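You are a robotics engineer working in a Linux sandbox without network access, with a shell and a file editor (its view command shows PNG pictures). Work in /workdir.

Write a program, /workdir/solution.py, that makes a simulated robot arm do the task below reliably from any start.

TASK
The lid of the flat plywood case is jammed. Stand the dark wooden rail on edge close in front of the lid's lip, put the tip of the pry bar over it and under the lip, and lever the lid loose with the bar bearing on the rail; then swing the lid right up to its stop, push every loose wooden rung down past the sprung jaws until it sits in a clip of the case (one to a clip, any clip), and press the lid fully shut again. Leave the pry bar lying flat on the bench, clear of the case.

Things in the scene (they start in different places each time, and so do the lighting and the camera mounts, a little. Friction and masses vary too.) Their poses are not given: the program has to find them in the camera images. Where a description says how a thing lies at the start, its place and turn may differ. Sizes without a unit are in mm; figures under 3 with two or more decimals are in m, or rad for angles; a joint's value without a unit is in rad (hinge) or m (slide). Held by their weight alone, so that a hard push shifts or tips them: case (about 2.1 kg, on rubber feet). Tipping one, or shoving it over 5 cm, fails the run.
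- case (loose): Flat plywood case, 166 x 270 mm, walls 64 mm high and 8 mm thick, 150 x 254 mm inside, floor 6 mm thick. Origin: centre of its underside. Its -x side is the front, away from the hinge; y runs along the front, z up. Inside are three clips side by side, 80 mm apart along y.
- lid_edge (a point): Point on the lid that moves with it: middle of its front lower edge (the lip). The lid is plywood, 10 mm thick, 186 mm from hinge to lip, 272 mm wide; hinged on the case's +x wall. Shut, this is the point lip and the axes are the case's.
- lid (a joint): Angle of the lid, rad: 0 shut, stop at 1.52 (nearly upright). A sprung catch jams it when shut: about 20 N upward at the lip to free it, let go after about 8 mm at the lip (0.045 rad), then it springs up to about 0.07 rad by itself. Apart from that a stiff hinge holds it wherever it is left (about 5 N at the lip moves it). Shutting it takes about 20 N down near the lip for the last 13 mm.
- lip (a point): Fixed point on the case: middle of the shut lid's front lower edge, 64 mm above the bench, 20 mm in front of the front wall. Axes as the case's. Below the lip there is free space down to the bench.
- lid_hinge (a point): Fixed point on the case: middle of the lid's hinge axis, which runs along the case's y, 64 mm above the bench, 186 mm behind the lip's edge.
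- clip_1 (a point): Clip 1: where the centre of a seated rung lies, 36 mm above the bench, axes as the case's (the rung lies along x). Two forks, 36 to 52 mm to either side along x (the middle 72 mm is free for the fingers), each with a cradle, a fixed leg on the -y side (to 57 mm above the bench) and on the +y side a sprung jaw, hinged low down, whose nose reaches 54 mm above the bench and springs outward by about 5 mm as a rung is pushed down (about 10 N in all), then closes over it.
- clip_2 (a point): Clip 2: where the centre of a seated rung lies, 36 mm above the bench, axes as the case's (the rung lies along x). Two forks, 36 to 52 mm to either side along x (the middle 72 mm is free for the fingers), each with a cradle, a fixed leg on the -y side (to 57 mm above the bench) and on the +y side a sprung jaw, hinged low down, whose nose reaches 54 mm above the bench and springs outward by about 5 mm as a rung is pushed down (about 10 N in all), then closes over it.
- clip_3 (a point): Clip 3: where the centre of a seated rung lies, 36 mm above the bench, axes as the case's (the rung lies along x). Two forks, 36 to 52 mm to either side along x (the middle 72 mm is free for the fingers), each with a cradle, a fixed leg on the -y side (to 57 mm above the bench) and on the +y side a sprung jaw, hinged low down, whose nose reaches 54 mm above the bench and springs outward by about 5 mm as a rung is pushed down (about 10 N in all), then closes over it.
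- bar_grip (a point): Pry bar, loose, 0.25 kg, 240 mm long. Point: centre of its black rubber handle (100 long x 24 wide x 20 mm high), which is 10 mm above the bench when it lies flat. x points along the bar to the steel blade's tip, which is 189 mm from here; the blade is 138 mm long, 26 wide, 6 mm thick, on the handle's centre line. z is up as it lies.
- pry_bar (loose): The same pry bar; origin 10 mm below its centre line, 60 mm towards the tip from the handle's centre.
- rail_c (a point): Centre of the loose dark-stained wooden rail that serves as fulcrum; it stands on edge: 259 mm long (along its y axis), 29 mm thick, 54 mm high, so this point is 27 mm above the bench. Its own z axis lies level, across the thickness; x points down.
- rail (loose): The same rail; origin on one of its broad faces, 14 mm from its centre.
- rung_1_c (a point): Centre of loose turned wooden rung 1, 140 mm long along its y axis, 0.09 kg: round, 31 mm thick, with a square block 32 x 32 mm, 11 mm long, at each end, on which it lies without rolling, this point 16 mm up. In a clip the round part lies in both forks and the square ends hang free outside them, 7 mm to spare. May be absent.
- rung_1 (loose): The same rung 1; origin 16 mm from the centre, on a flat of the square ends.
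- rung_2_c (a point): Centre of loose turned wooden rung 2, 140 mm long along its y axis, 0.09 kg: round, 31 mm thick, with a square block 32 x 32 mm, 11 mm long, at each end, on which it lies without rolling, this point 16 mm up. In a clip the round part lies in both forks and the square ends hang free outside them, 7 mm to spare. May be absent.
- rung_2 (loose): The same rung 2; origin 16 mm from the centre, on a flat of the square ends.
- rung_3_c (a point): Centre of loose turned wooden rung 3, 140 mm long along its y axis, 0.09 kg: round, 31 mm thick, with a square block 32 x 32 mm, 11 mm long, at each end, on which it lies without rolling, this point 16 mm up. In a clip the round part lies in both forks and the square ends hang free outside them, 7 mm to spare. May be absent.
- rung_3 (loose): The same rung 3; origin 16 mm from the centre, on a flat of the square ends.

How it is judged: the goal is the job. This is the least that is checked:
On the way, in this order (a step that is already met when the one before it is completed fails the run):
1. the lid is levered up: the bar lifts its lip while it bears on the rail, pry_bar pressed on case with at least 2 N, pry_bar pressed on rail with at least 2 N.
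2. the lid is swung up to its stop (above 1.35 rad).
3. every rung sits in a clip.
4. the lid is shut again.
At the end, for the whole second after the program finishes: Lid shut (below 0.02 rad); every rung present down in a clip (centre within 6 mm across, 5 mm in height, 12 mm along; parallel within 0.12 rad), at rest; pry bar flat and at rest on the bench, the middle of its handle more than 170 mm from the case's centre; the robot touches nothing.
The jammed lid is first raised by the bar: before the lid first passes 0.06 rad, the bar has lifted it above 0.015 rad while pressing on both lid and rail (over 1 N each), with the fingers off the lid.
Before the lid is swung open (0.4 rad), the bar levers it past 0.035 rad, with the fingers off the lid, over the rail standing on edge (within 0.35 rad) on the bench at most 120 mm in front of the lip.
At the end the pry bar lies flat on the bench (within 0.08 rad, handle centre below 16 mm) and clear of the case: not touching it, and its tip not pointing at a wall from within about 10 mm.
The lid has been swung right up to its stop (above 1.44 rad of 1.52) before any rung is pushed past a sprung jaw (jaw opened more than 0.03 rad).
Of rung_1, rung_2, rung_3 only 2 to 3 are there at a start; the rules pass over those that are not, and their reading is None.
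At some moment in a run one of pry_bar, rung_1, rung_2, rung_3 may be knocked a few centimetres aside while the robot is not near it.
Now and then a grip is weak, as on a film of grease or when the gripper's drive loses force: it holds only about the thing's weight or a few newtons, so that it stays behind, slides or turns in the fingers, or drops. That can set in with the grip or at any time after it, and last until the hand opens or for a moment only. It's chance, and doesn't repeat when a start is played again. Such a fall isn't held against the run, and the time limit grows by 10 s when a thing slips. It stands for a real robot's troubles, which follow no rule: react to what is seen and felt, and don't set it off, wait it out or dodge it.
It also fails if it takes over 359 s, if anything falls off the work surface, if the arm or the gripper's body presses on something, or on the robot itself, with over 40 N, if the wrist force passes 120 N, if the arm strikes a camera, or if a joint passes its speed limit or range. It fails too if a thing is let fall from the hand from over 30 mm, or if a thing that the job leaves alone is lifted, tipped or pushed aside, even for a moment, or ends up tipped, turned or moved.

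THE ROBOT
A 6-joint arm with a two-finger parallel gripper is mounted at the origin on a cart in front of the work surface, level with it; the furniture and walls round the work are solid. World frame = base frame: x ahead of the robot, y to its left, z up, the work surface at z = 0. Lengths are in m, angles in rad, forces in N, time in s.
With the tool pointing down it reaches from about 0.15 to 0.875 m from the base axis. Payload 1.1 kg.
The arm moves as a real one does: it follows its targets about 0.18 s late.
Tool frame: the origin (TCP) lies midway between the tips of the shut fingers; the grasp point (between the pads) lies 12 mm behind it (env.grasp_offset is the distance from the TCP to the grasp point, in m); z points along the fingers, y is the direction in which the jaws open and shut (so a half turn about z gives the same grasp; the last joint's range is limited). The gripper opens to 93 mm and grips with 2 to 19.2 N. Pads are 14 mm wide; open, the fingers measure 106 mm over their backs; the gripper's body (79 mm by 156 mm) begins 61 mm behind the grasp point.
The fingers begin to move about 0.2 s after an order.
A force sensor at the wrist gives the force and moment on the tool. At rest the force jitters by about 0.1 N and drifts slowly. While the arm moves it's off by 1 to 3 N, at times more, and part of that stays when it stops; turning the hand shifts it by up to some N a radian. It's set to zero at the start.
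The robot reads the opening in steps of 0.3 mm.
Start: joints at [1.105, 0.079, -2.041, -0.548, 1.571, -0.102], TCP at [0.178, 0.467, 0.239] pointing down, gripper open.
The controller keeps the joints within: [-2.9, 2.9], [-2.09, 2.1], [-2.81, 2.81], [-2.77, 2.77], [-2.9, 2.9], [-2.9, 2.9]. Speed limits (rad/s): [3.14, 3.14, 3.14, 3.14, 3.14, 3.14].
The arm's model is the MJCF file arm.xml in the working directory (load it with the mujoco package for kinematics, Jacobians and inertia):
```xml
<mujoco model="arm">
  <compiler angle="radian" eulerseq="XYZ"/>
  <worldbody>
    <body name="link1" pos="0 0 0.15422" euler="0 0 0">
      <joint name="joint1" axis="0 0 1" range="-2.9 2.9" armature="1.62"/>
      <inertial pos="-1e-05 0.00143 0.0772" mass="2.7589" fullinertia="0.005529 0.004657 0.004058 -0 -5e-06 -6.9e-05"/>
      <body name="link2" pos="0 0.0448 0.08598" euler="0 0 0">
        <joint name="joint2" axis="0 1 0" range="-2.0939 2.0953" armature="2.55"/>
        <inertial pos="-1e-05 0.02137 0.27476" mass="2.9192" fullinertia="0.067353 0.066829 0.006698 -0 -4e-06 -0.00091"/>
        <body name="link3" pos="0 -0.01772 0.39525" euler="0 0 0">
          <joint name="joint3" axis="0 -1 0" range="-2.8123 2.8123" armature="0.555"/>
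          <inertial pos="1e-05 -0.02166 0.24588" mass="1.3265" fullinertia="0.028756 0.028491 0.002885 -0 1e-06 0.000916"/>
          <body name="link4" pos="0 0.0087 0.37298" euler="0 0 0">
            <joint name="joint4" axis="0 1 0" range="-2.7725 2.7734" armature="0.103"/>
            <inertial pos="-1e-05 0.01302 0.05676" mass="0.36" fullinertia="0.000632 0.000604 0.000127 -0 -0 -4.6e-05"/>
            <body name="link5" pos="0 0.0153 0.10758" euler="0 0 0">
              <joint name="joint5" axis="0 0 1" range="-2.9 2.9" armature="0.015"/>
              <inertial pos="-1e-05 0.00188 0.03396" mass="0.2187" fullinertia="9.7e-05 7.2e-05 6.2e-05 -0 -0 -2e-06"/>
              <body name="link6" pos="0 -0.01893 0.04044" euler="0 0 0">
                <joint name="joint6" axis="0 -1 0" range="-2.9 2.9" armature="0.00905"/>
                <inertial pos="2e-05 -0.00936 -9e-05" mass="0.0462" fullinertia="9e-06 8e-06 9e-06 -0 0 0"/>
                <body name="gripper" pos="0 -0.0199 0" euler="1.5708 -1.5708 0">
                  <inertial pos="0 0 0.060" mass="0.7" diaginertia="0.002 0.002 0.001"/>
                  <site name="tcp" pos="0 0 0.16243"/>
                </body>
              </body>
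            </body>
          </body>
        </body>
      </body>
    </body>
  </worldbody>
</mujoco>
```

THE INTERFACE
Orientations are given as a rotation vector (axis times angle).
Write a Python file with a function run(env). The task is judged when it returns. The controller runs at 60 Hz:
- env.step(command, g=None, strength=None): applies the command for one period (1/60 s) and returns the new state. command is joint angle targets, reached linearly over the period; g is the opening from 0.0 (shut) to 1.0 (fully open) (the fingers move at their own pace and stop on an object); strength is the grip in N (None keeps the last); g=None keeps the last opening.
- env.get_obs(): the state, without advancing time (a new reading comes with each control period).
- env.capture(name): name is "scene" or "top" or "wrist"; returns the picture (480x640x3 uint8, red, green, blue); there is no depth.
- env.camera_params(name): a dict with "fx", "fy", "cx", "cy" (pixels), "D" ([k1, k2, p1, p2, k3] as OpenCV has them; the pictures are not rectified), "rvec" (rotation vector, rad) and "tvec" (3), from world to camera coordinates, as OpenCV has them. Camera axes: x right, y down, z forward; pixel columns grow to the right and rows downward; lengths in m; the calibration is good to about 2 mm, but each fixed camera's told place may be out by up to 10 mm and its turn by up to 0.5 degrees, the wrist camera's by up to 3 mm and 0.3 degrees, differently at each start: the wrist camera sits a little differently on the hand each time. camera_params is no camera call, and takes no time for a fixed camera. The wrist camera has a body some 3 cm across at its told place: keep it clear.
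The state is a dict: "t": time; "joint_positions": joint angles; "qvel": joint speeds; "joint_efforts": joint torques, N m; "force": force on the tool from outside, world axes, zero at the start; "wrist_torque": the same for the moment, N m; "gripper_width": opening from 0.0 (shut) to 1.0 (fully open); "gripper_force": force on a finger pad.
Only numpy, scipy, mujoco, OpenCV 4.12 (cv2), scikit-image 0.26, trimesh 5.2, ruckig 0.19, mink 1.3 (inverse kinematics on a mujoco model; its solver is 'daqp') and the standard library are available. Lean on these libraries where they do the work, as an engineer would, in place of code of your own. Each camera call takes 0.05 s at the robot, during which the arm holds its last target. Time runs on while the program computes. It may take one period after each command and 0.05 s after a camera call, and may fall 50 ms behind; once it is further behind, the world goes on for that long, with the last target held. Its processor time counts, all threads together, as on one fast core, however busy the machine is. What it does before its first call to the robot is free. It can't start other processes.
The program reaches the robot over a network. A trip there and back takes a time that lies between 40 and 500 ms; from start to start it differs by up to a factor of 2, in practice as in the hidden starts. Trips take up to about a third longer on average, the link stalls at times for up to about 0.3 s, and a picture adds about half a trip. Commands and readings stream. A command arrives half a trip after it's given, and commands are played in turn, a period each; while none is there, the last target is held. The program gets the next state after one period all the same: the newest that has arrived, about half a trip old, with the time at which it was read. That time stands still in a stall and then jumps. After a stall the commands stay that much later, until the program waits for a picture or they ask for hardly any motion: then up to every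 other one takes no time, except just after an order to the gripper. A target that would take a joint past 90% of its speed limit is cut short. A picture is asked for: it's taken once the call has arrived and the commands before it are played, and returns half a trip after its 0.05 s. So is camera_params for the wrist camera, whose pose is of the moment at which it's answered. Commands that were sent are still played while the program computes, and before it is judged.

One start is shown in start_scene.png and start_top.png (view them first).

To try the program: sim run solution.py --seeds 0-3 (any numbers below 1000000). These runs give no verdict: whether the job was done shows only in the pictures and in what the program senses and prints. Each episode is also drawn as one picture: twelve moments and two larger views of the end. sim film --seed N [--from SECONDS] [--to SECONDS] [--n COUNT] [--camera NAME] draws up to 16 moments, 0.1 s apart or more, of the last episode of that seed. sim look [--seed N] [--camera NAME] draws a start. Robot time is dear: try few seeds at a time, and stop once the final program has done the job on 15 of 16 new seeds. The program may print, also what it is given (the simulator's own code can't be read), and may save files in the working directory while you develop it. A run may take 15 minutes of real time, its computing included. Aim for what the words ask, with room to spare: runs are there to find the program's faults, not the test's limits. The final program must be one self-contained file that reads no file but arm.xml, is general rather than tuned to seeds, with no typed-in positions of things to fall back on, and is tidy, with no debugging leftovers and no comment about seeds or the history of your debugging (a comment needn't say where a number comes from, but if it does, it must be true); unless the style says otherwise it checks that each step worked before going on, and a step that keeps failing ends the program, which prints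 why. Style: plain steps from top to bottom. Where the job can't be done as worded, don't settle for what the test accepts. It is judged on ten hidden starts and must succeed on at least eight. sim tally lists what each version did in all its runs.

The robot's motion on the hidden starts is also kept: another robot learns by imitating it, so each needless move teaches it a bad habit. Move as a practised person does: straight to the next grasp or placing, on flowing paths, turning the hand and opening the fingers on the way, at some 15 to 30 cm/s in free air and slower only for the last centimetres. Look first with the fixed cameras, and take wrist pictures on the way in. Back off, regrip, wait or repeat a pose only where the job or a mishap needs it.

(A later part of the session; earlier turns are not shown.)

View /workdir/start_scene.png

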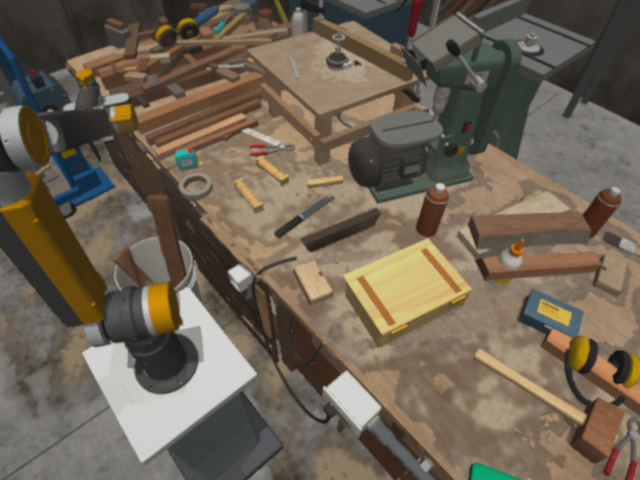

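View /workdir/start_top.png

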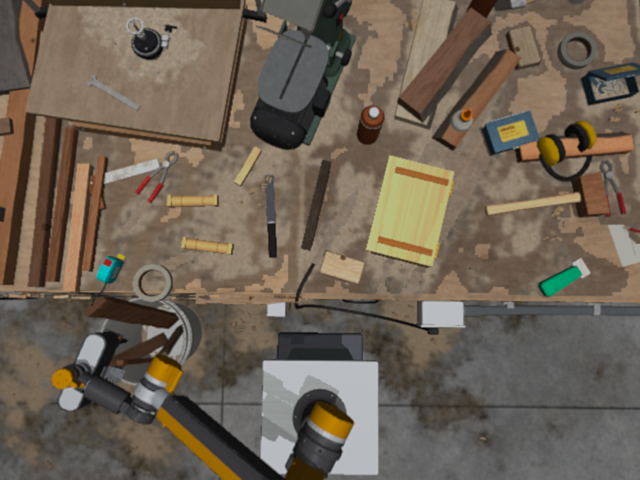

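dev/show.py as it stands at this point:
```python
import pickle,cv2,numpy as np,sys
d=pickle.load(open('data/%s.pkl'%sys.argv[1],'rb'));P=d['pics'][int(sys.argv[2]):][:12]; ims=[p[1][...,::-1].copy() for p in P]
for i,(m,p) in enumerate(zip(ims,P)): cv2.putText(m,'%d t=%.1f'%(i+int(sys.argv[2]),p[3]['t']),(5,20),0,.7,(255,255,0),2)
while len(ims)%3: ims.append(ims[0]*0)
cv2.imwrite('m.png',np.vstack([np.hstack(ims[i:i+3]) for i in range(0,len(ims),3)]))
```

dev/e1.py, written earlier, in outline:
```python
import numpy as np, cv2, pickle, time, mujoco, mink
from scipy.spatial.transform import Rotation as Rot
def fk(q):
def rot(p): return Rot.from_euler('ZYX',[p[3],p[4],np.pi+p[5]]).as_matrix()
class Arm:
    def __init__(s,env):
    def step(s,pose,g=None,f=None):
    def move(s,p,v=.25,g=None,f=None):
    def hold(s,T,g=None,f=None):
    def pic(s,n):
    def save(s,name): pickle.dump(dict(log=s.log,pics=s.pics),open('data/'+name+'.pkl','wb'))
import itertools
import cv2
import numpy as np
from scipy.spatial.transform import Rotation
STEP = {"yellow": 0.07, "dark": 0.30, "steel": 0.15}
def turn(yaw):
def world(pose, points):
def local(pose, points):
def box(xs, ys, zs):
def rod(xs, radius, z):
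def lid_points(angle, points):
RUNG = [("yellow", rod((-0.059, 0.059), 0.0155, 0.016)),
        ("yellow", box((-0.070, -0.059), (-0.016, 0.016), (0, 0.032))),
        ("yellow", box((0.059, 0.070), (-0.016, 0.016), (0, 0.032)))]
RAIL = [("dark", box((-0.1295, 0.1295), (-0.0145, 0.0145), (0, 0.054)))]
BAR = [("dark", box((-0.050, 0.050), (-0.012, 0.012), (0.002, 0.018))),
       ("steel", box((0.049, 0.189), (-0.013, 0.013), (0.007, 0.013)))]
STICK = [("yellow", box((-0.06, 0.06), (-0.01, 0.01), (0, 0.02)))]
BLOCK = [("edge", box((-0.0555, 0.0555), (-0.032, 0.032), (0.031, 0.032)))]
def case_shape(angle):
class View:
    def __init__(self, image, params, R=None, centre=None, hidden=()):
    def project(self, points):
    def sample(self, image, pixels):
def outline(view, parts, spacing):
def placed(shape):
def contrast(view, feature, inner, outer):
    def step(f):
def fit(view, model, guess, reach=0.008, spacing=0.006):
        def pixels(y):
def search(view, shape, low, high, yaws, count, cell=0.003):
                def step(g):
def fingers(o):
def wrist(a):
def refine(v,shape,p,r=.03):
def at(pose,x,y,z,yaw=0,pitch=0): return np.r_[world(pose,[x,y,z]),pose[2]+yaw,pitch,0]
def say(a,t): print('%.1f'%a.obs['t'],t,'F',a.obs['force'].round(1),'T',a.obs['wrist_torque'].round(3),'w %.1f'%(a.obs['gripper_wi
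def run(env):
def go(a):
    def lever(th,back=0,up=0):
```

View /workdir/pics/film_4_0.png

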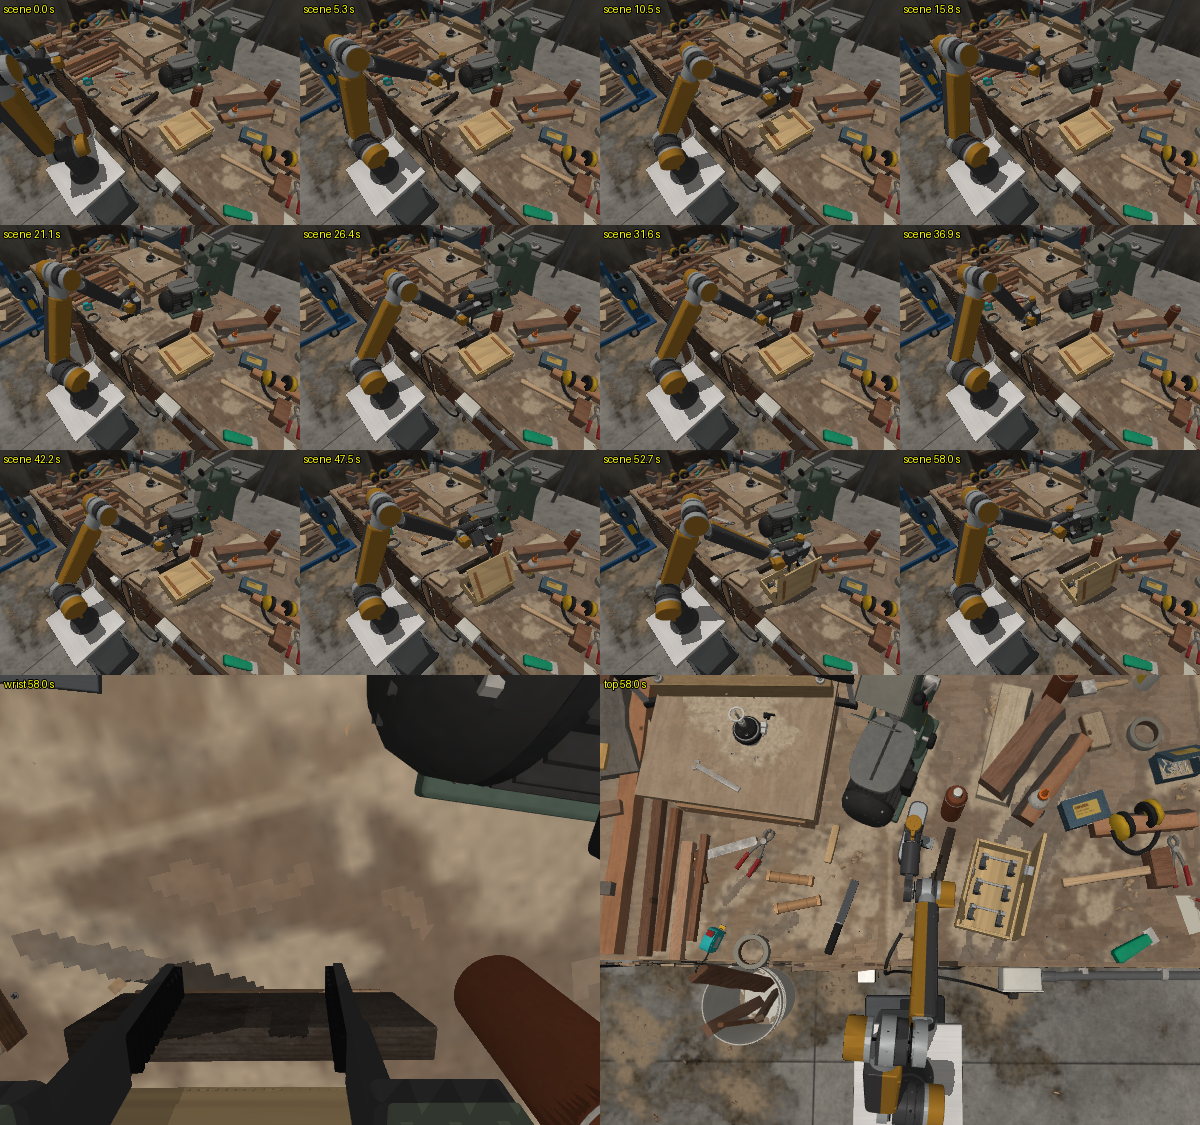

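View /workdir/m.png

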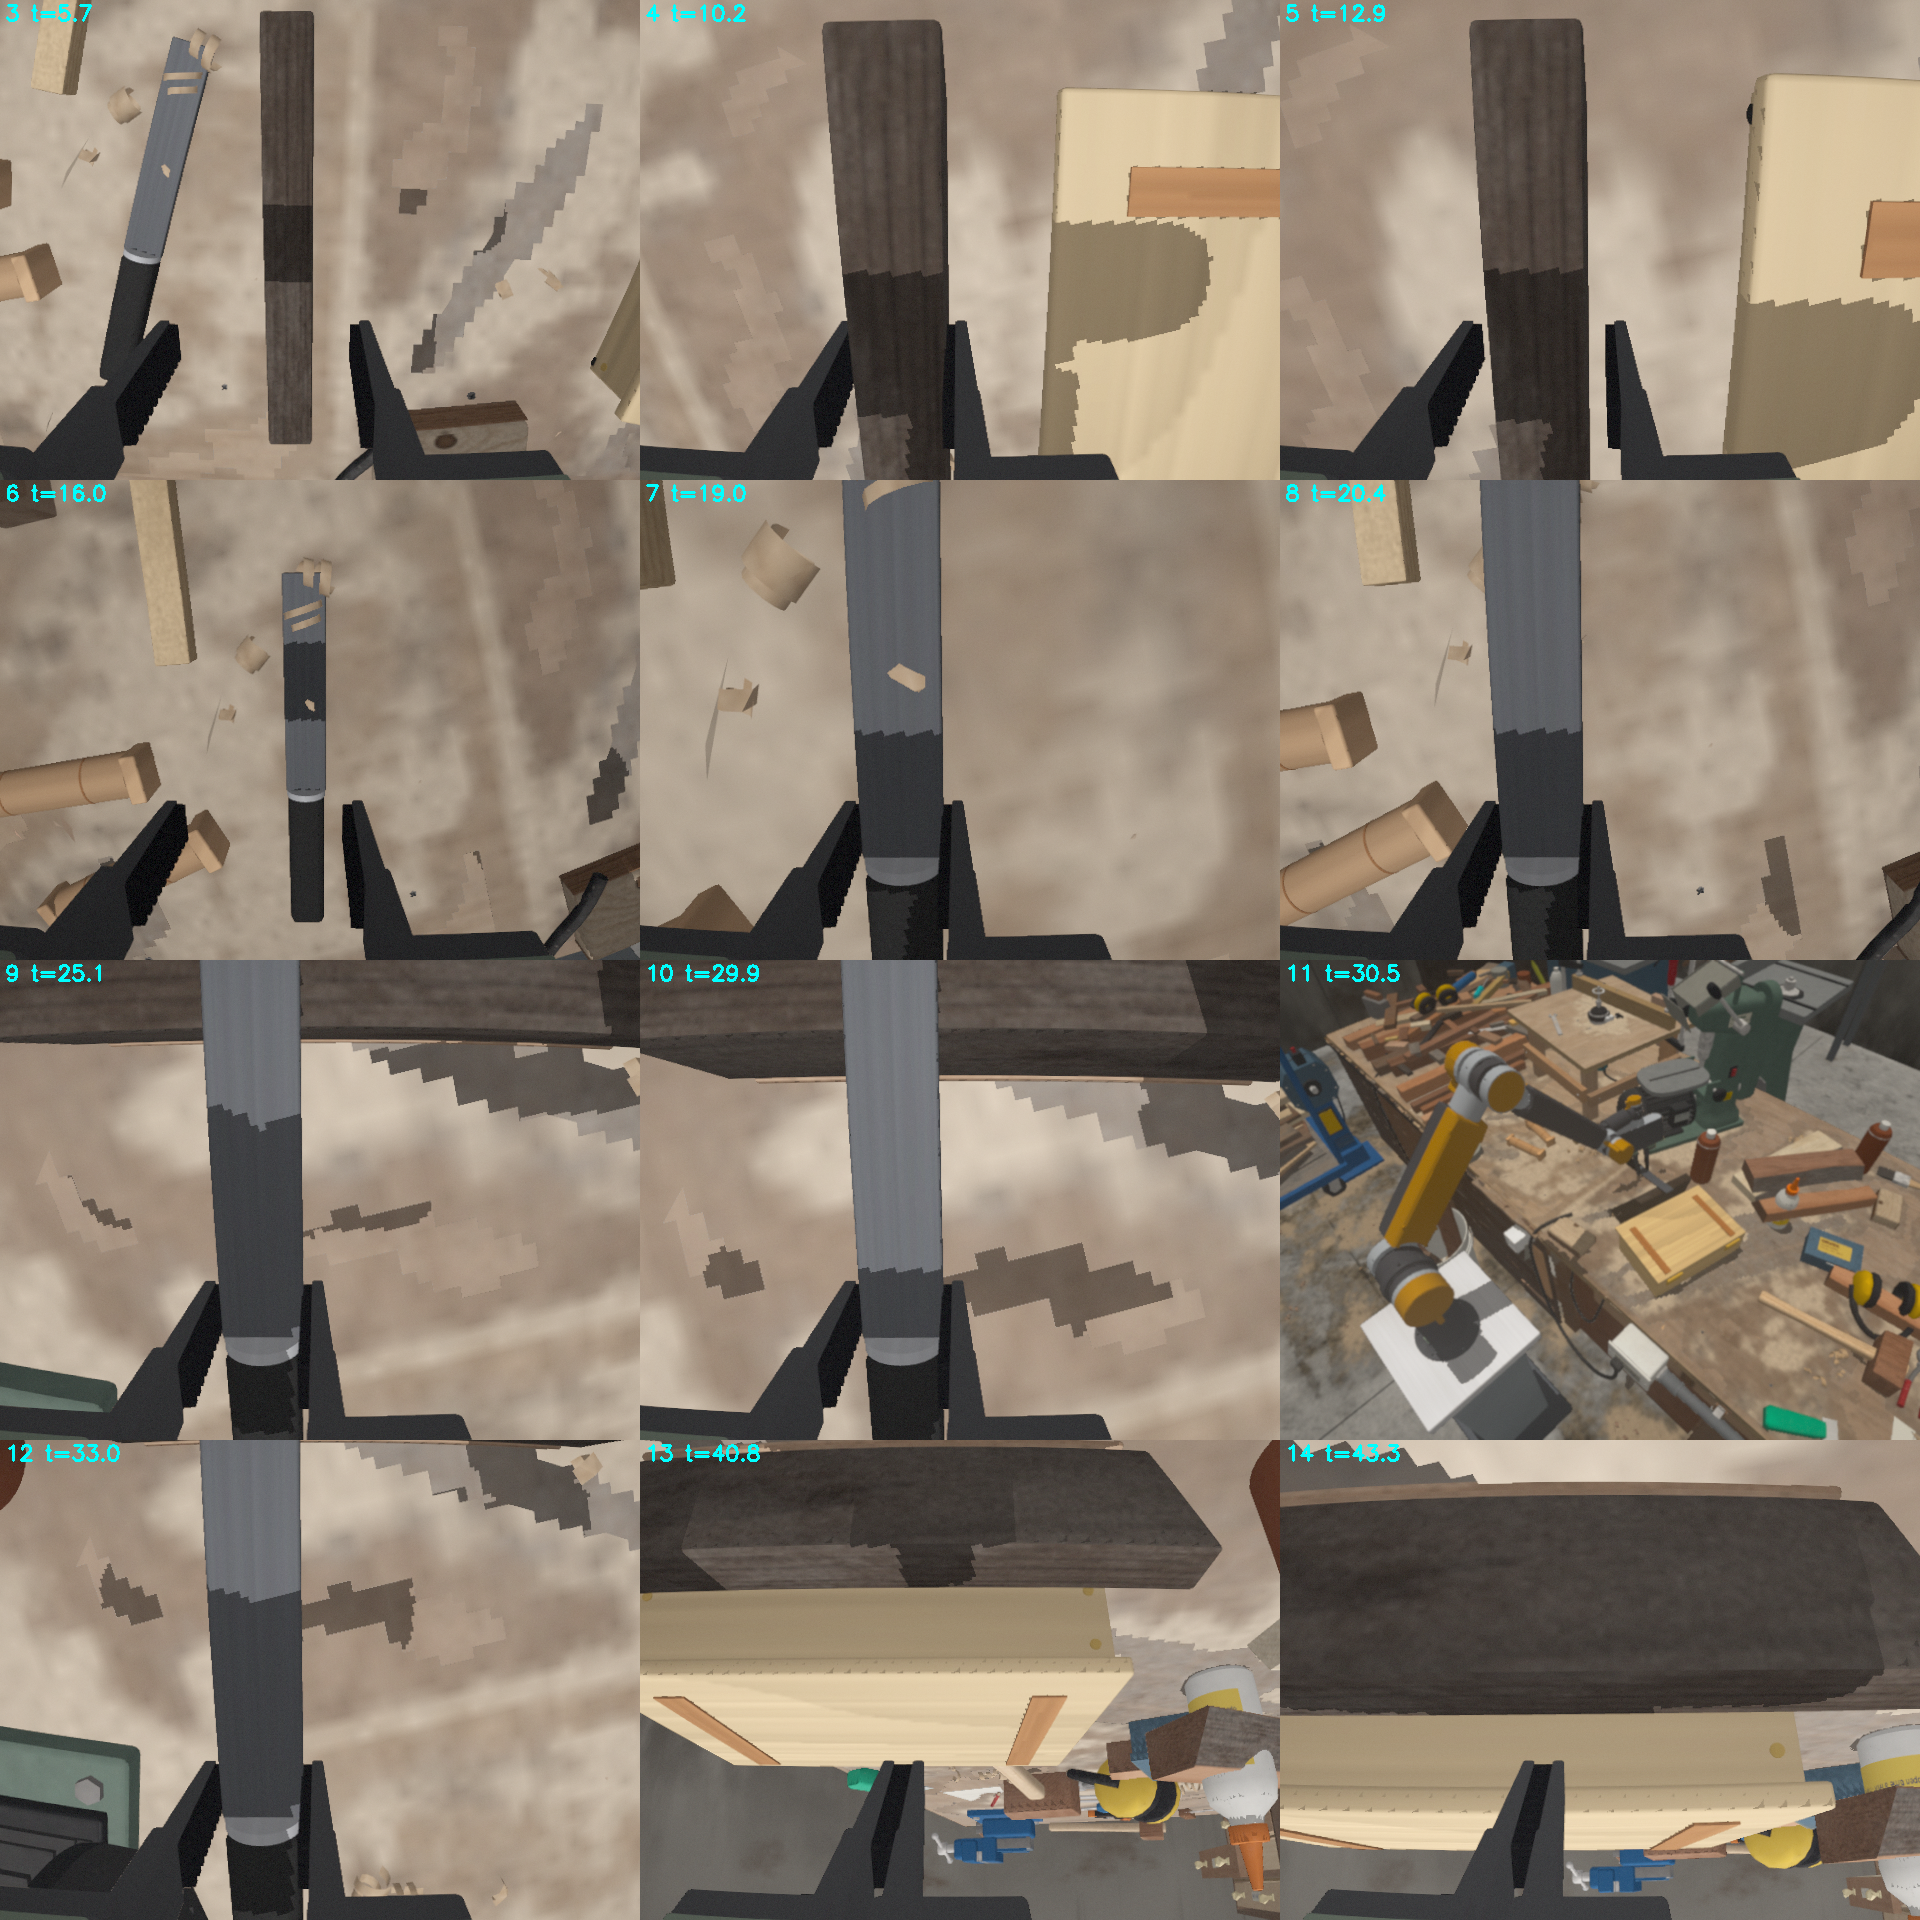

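```bash
cd /workdir; python dev/show.py e1 15; cat > dev/t2.py <<'E'
import sys; sys.path.insert(0,'dev')
from e1 import *
d=pickle.load(open('data/e1.pkl','rb')); P=d['pics']
for p,q,o in d['log']:
    if 43.5<o['t']<44.3: print('%.2f'%o['t'],o['force'].round(1),fk(o['joint_positions'])[0])
v=View(*P[0][1:3]); print(fit(v,placed(case_shape(0)),[.558,-.244,-1.82]))
tiles=[]
for i,shape,g,r in [(3,RAIL,[0.5794,0.0997,0.0071],.005),(3,BAR,[0.5105,0.2052,-0.289],.005),(6,BAR,[0.5105,0.2052,-0.289],.005),(4,case_shape(0),[.58,-.255,-1.82],.015),(5,case_shape(0),[.58,-.255,-1.82],.015),(13,case_shape(0),[.58,-.255,-1.82],.015)]:
    v=View(P[i][1],P[i][2],hidden=fingers(P[i][3])); print(i,fit(v,placed(shape),g,r))
    im=v.image[...,::-1].copy()
    if len(shape[0][1])==8 and shape[0][0]=='yellow': im=cv2.cvtColor(np.clip(v.features['yellow']*500,0,255).astype(np.uint8),cv2.COLOR_GRAY2BGR)
    im[v.valid==0]//=2; im[v.valid==0,0]+=60
    p,g,s=v.dbg[-1]
    for q,k in zip(p,g): cv2.circle(im,(int(q[0]+.5),int(q[1]+.5)),1,(255,255,0) if k>.5 else (0,0,255),-1)
    tiles.append(im)
cv2.imwrite('m0.png',np.vstack([np.hstack(tiles[i:i+3]) for i in (0,3)]))
E
python dev/t2.py
```

View /workdir/m.png

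View /workdir/m0.png

```text
43.52 [-2.7 14.  11.7] [ 0.614  -0.1507  0.0622]
43.53 [-2.6 13.9 11.8] [ 0.614  -0.1507  0.0622]
43.54 [-2.6 14.  11.7] [ 0.614  -0.1507  0.0622]
43.57 [-2.7 13.9 12. ] [ 0.614  -0.1507  0.0622]
43.58 [-2.8 13.9 11.8] [ 0.614  -0.1507  0.0622]
43.59 [-2.8 14.1 11.6] [ 0.614  -0.1507  0.0622]
43.62 [-2.5 13.9 11.9] [ 0.614  -0.1507  0.0622]
43.63 [-2.7 13.9 11.8] [ 0.614  -0.1507  0.0622]
43.65 [-2.8 14.2 11.7] [ 0.614  -0.1507  0.0622]
43.66 [-2.8 14.  11.9] [ 0.614  -0.1507  0.0622]
43.68 [-2.9 14.1 11.8] [ 0.614  -0.1507  0.0622]
43.70 [-2.7 14.1 11.8] [ 0.614  -0.1507  0.0622]
43.72 [-2.8 13.9 11.8] [ 0.614  -0.1507  0.0622]
43.73 [-2.6 14.2 11.9] [ 0.614  -0.1507  0.0622]
43.75 [-2.8 14.  11.8] [ 0.614  -0.1507  0.0622]
43.77 [-2.4 13.9 11.9] [ 0.614  -0.1507  0.0622]
43.77 [-2.2 14.1 11.9] [ 0.614  -0.1507  0.0622]
43.80 [-2.3 14.7 12.1] [ 0.614  -0.1507  0.0622]
43.82 [-1.6 14.8 11.7] [ 0.614  -0.1507  0.0622]
43.83 [-0.9 14.7 10.7] [ 0.6139 -0.1507  0.0623]
43.85 [ 0.1 14.1  9.4] [ 0.6139 -0.1507  0.0623]
43.87 [ 1.2 13.2  8.2] [ 0.6138 -0.1507  0.0624]
43.88 [ 2.2 13.   7.3] [ 0.6138 -0.1507  0.0624]
43.88 [ 2.2 13.   7.3] [ 0.6138 -0.1507  0.0624]
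43.88 [ 2.2 13.   7.3] [ 0.6138 -0.1507  0.0624]
43.88 [ 2.2 13.   7.3] [ 0.6138 -0.1507  0.0624]
43.88 [ 2.2 13.   7.3] [ 0.6138 -0.1507  0.0624]
43.88 [ 2.2 13.   7.3] [ 0.6138 -0.1507  0.0624]
43.88 [ 2.2 13.   7.3] [ 0.6138 -0.1507  0.0624]
44.00 [ 5.2  6.2 -1.5] [ 0.6123 -0.1519  0.063 ]
44.02 [ 5.1  6.  -1.8] [ 0.612  -0.1521  0.063 ]
44.03 [ 5.1  5.6 -2. ] [ 0.6118 -0.1524  0.0631]
44.05 [ 5.   5.3 -2.5] [ 0.6115 -0.1526  0.0631]
44.06 [ 5.1  5.5 -2.7] [ 0.6114 -0.1527  0.0631]
44.08 [ 4.9  5.5 -3. ] [ 0.6112 -0.1529  0.0632]
44.10 [ 5.1  5.5 -3.1] [ 0.611  -0.1531  0.0632]
44.12 [ 5.2  5.6 -3.3] [ 0.6109 -0.1532  0.0632]
44.13 [ 5.1  5.6 -3.6] [ 0.6108 -0.1533  0.0632]
44.15 [ 5.3  5.6 -3.8] [ 0.6107 -0.1533  0.0632]
44.17 [ 5.6  5.6 -4. ] [ 0.6106 -0.1534  0.0633]
44.18 [ 5.6  5.2 -4.6] [ 0.6105 -0.1534  0.0633]
44.19 [ 5.9  5.1 -4.9] [ 0.6105 -0.1535  0.0633]
44.22 [ 5.4  4.6 -5.5] [ 0.6102 -0.1535  0.0634]
44.23 [ 5.3  4.5 -5.6] [ 0.61   -0.1536  0.0636]
44.25 [ 5.3  4.5 -5.7] [ 0.6099 -0.1536  0.0638]
44.27 [ 5.1  4.5 -5.8] [ 0.6097 -0.1537  0.0642]
44.28 [ 5.2  4.9 -5.9] [ 0.6096 -0.1537  0.0646]
(array([ 0.5579, -0.2442, -1.8205]), np.float64(0.8247863247863247))
3 (array([0.5846, 0.0997, 0.0073]), np.float64(0.8157894736842105))
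3 (array([ 0.5101,  0.204 , -0.2833]), np.float64(0.7499351220344429))
6 (array([ 0.5105,  0.2052, -0.289 ]), np.float64(0.7777777777777778))
4 (array([ 0.5809, -0.2515, -1.8138]), np.float64(0.4112554112554113))
5 (array([ 0.581 , -0.2509, -1.8177]), np.float64(0.5192629815745394))
13 (array([ 0.5662, -0.268 , -1.816 ]), np.float64(0.4696611755688986))
```

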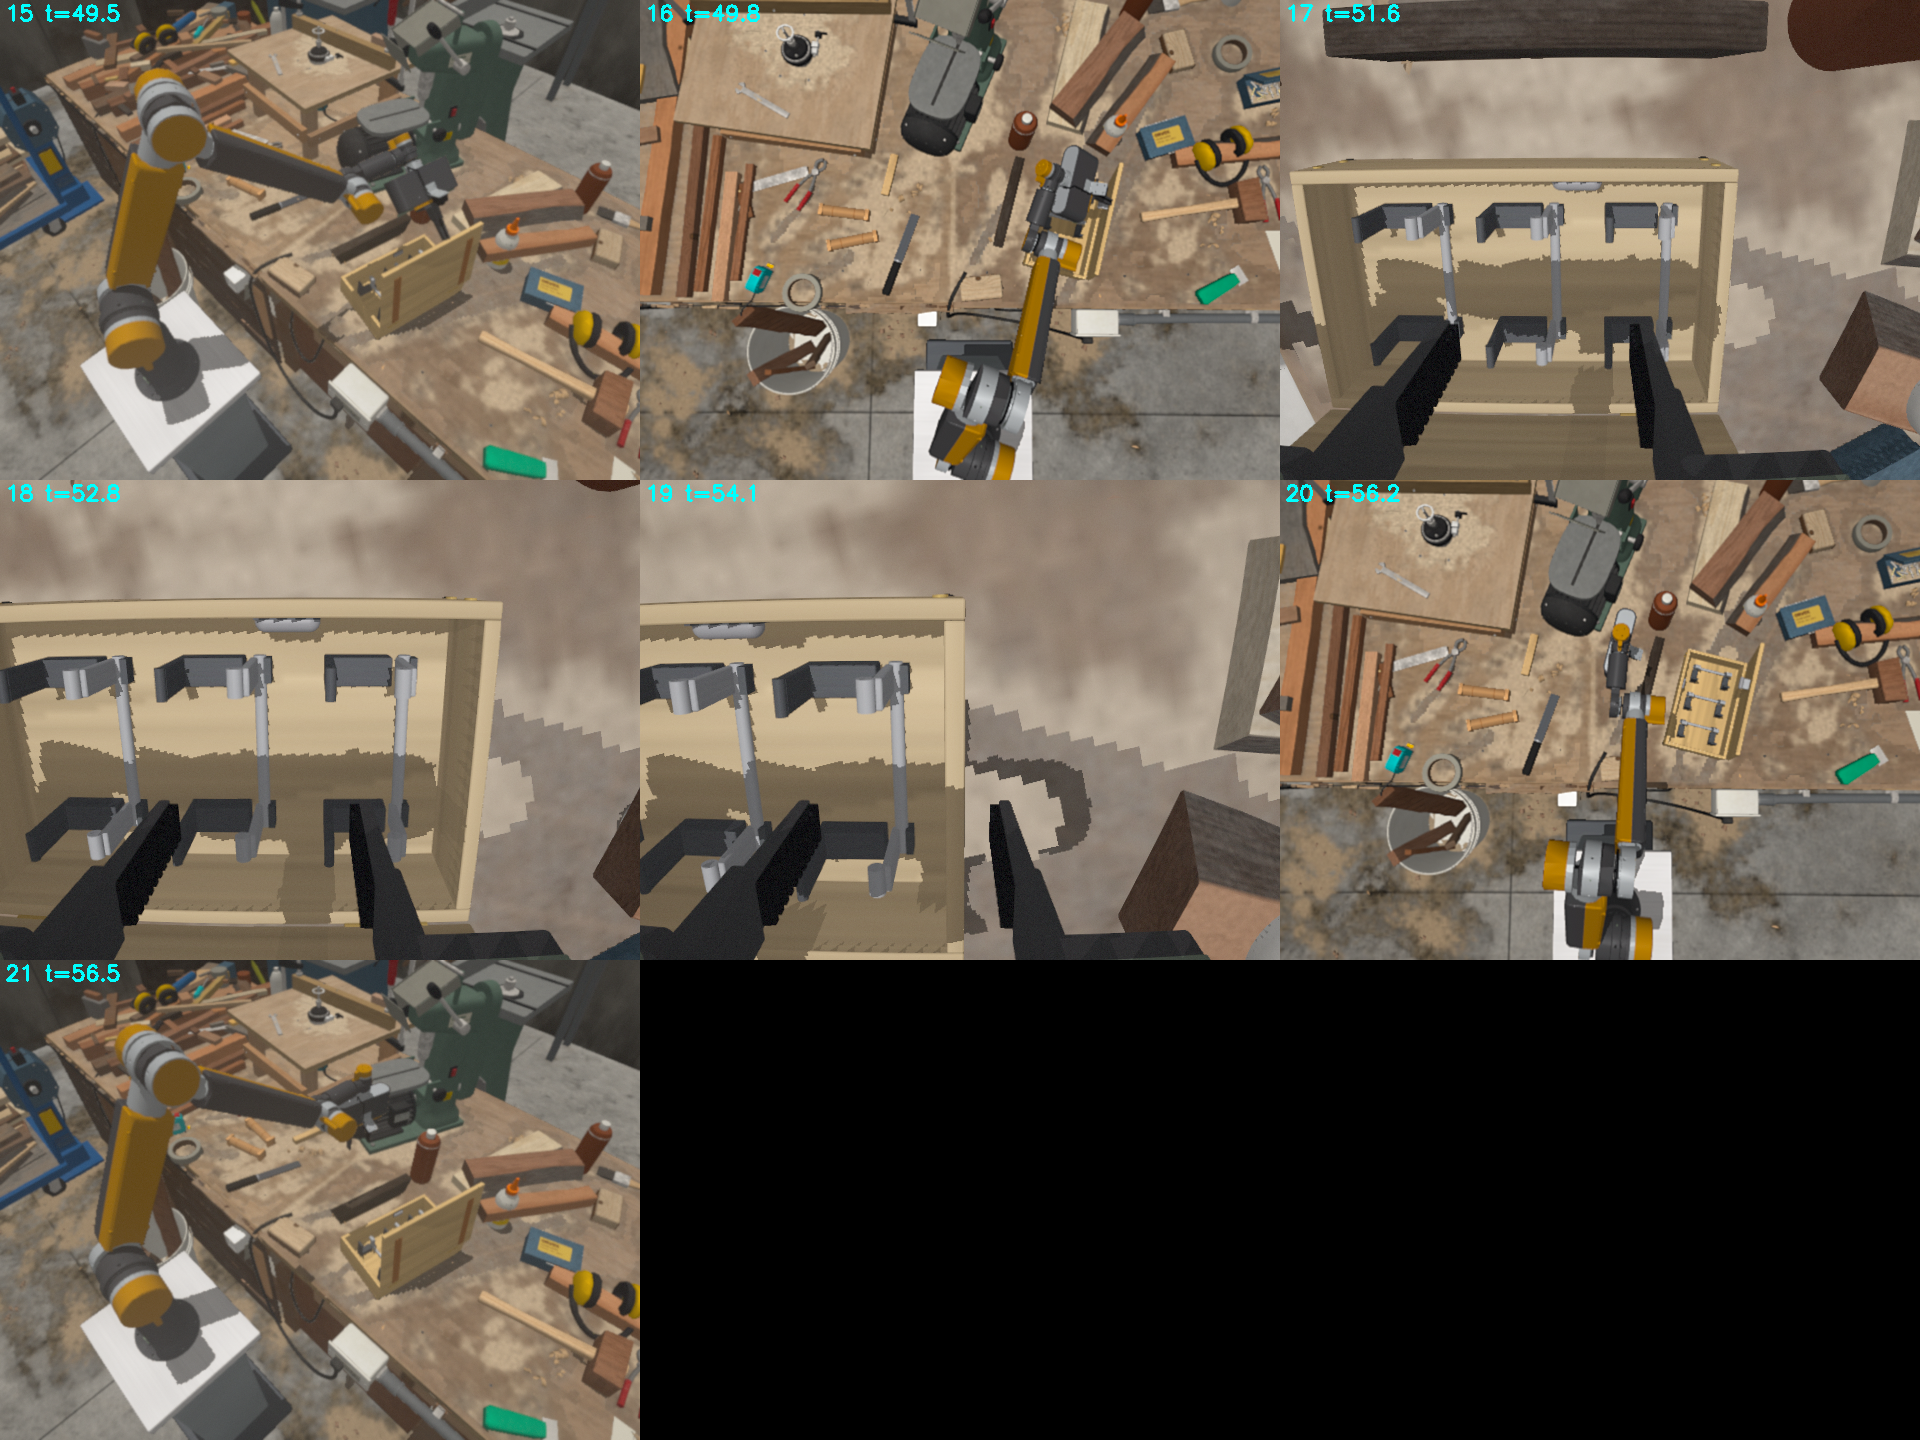

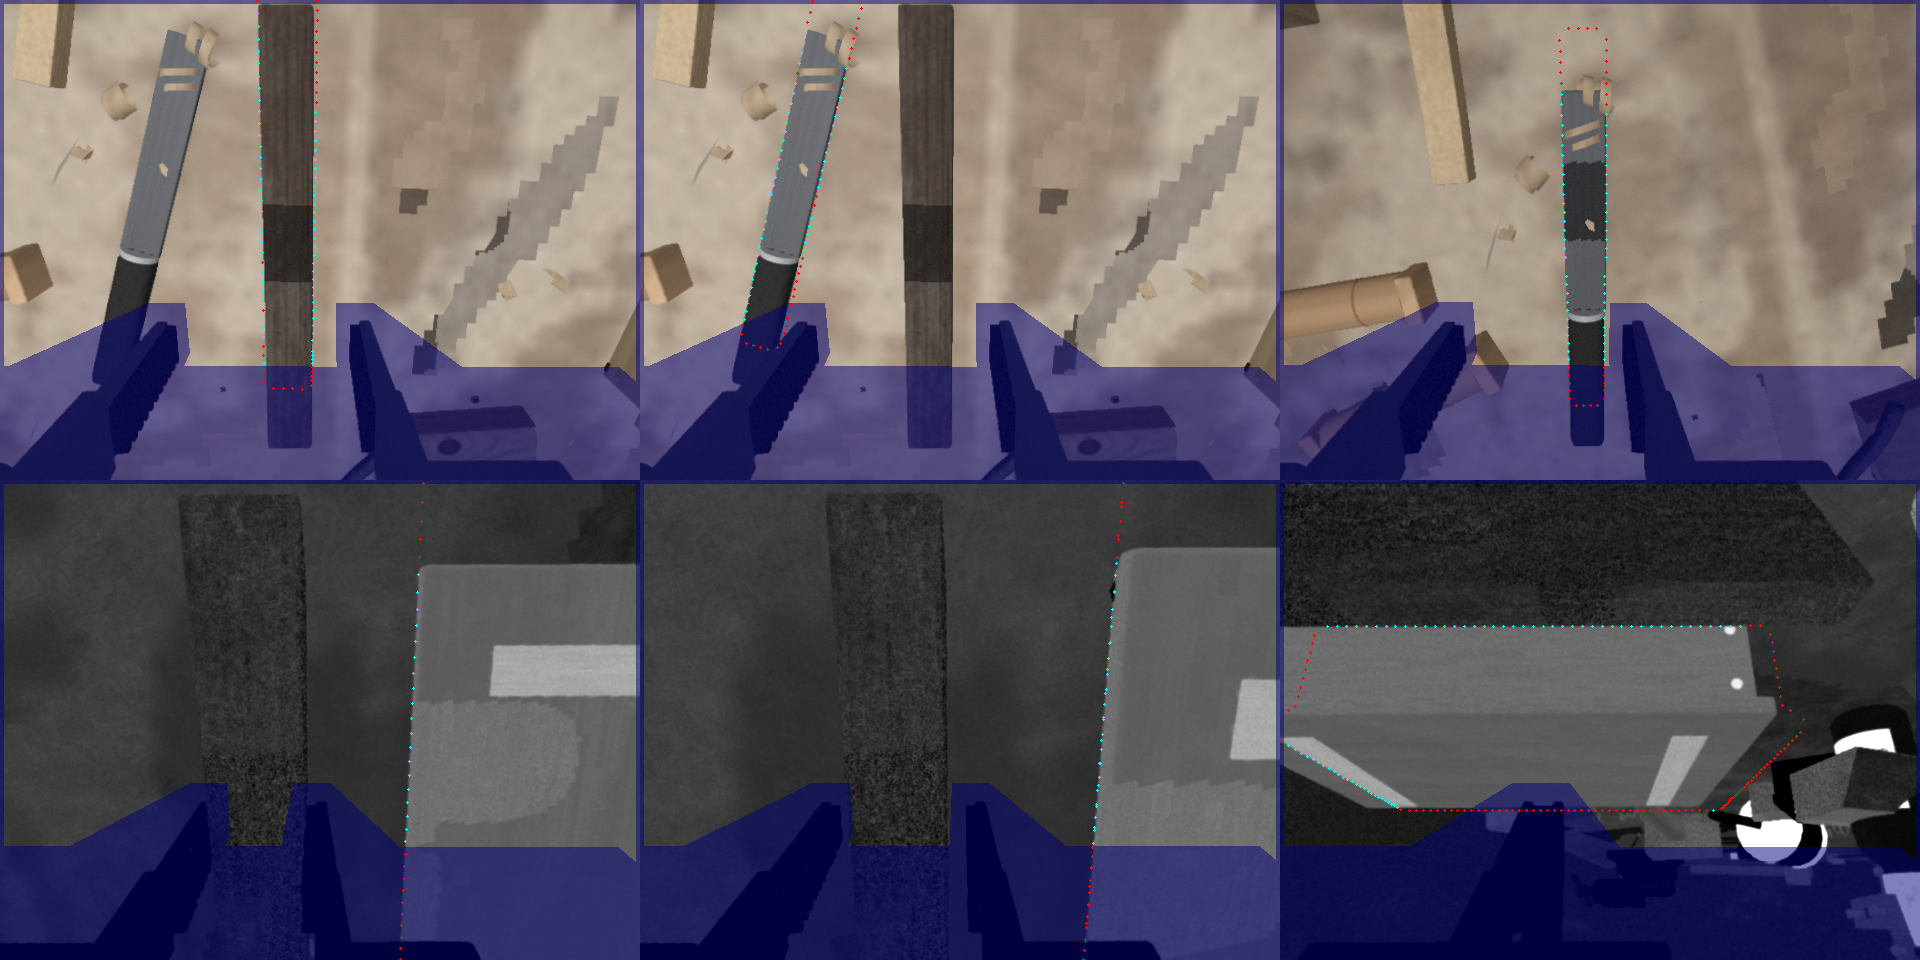

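```bash
cd /workdir; cat > dev/t3.py <<'E'
import sys; sys.path.insert(0,'dev')
from e1 import *
d=pickle.load(open('data/e1.pkl','rb')); P=d['pics']
for p,q,o in d['log'][::2]:
    if 44.25<o['t']<44.7: print('%.2f'%o['t'],o['force'].round(1),fk(o['joint_positions'])[0])
tiles=[]
for PP in (P[3],pickle.load(open('data/p1.pkl','rb'))['pics'][3]):
    v=View(PP[1],PP[2]); p,R=fk(PP[3]['joint_positions']); w=PP[3]['gripper_width']*.093/2
    im=cv2.resize((255*(v.image[300:480,0:480,::-1]/255)**.5).astype(np.uint8),None,fx=4,fy=4,interpolation=cv2.INTER_CUBIC)
    for s in (-1,1):
      for x in (-.007,.007):
        for y in (0,.0065):
          for z in (0,-.01,-.02,-.03,-.04,-.05):
            u=(v.project(R@[x,s*(w+y),z]+p)-[0,300]+.5)*4; cv2.circle(im,(int(u[0]),int(u[1])),2,(0,0,255) if y else (0,255,0),-1)
    tiles.append(im)
cv2.imwrite('m0.png',np.vstack(tiles))
cv2.imwrite('m1.png',cv2.resize(P[19][1][100:480,0:400,::-1],None,fx=3,fy=3,interpolation=cv2.INTER_CUBIC))
E
python dev/t3.py
```

View /workdir/m0.png

View /workdir/m1.png

```text
44.27 [ 5.1  4.5 -5.8] [ 0.6097 -0.1537  0.0642]
44.30 [ 4.7  4.6 -5.8] [ 0.6096 -0.1538  0.0651]
44.33 [ 3.9  4.6 -5.9] [ 0.6095 -0.1539  0.0664]
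44.37 [ 4.1  4.9 -5.7] [ 0.6095 -0.1539  0.0678]
44.40 [ 4.2  4.8 -5.5] [ 0.6095 -0.154   0.0694]
44.43 [ 4.2  5.6 -5.4] [ 0.6095 -0.1541  0.071 ]
44.46 [ 4.1  5.4 -5.7] [ 0.6095 -0.1542  0.0722]
44.50 [ 4.5  5.  -5.1] [ 0.6094 -0.1544  0.0743]
44.53 [ 4.4  5.2 -4.7] [ 0.6094 -0.1545  0.076 ]
44.57 [ 3.9  4.9 -5. ] [ 0.6094 -0.1547  0.0777]
44.60 [ 4.4  4.4 -4.6] [ 0.6093 -0.1549  0.0794]
44.63 [ 4.4  4.  -5.1] [ 0.6093 -0.155   0.0811]
44.67 [ 4.3  4.8 -4.7] [ 0.6092 -0.1552  0.0828]
44.69 [ 4.   4.8 -5. ] [ 0.6092 -0.1554  0.084 ]
```

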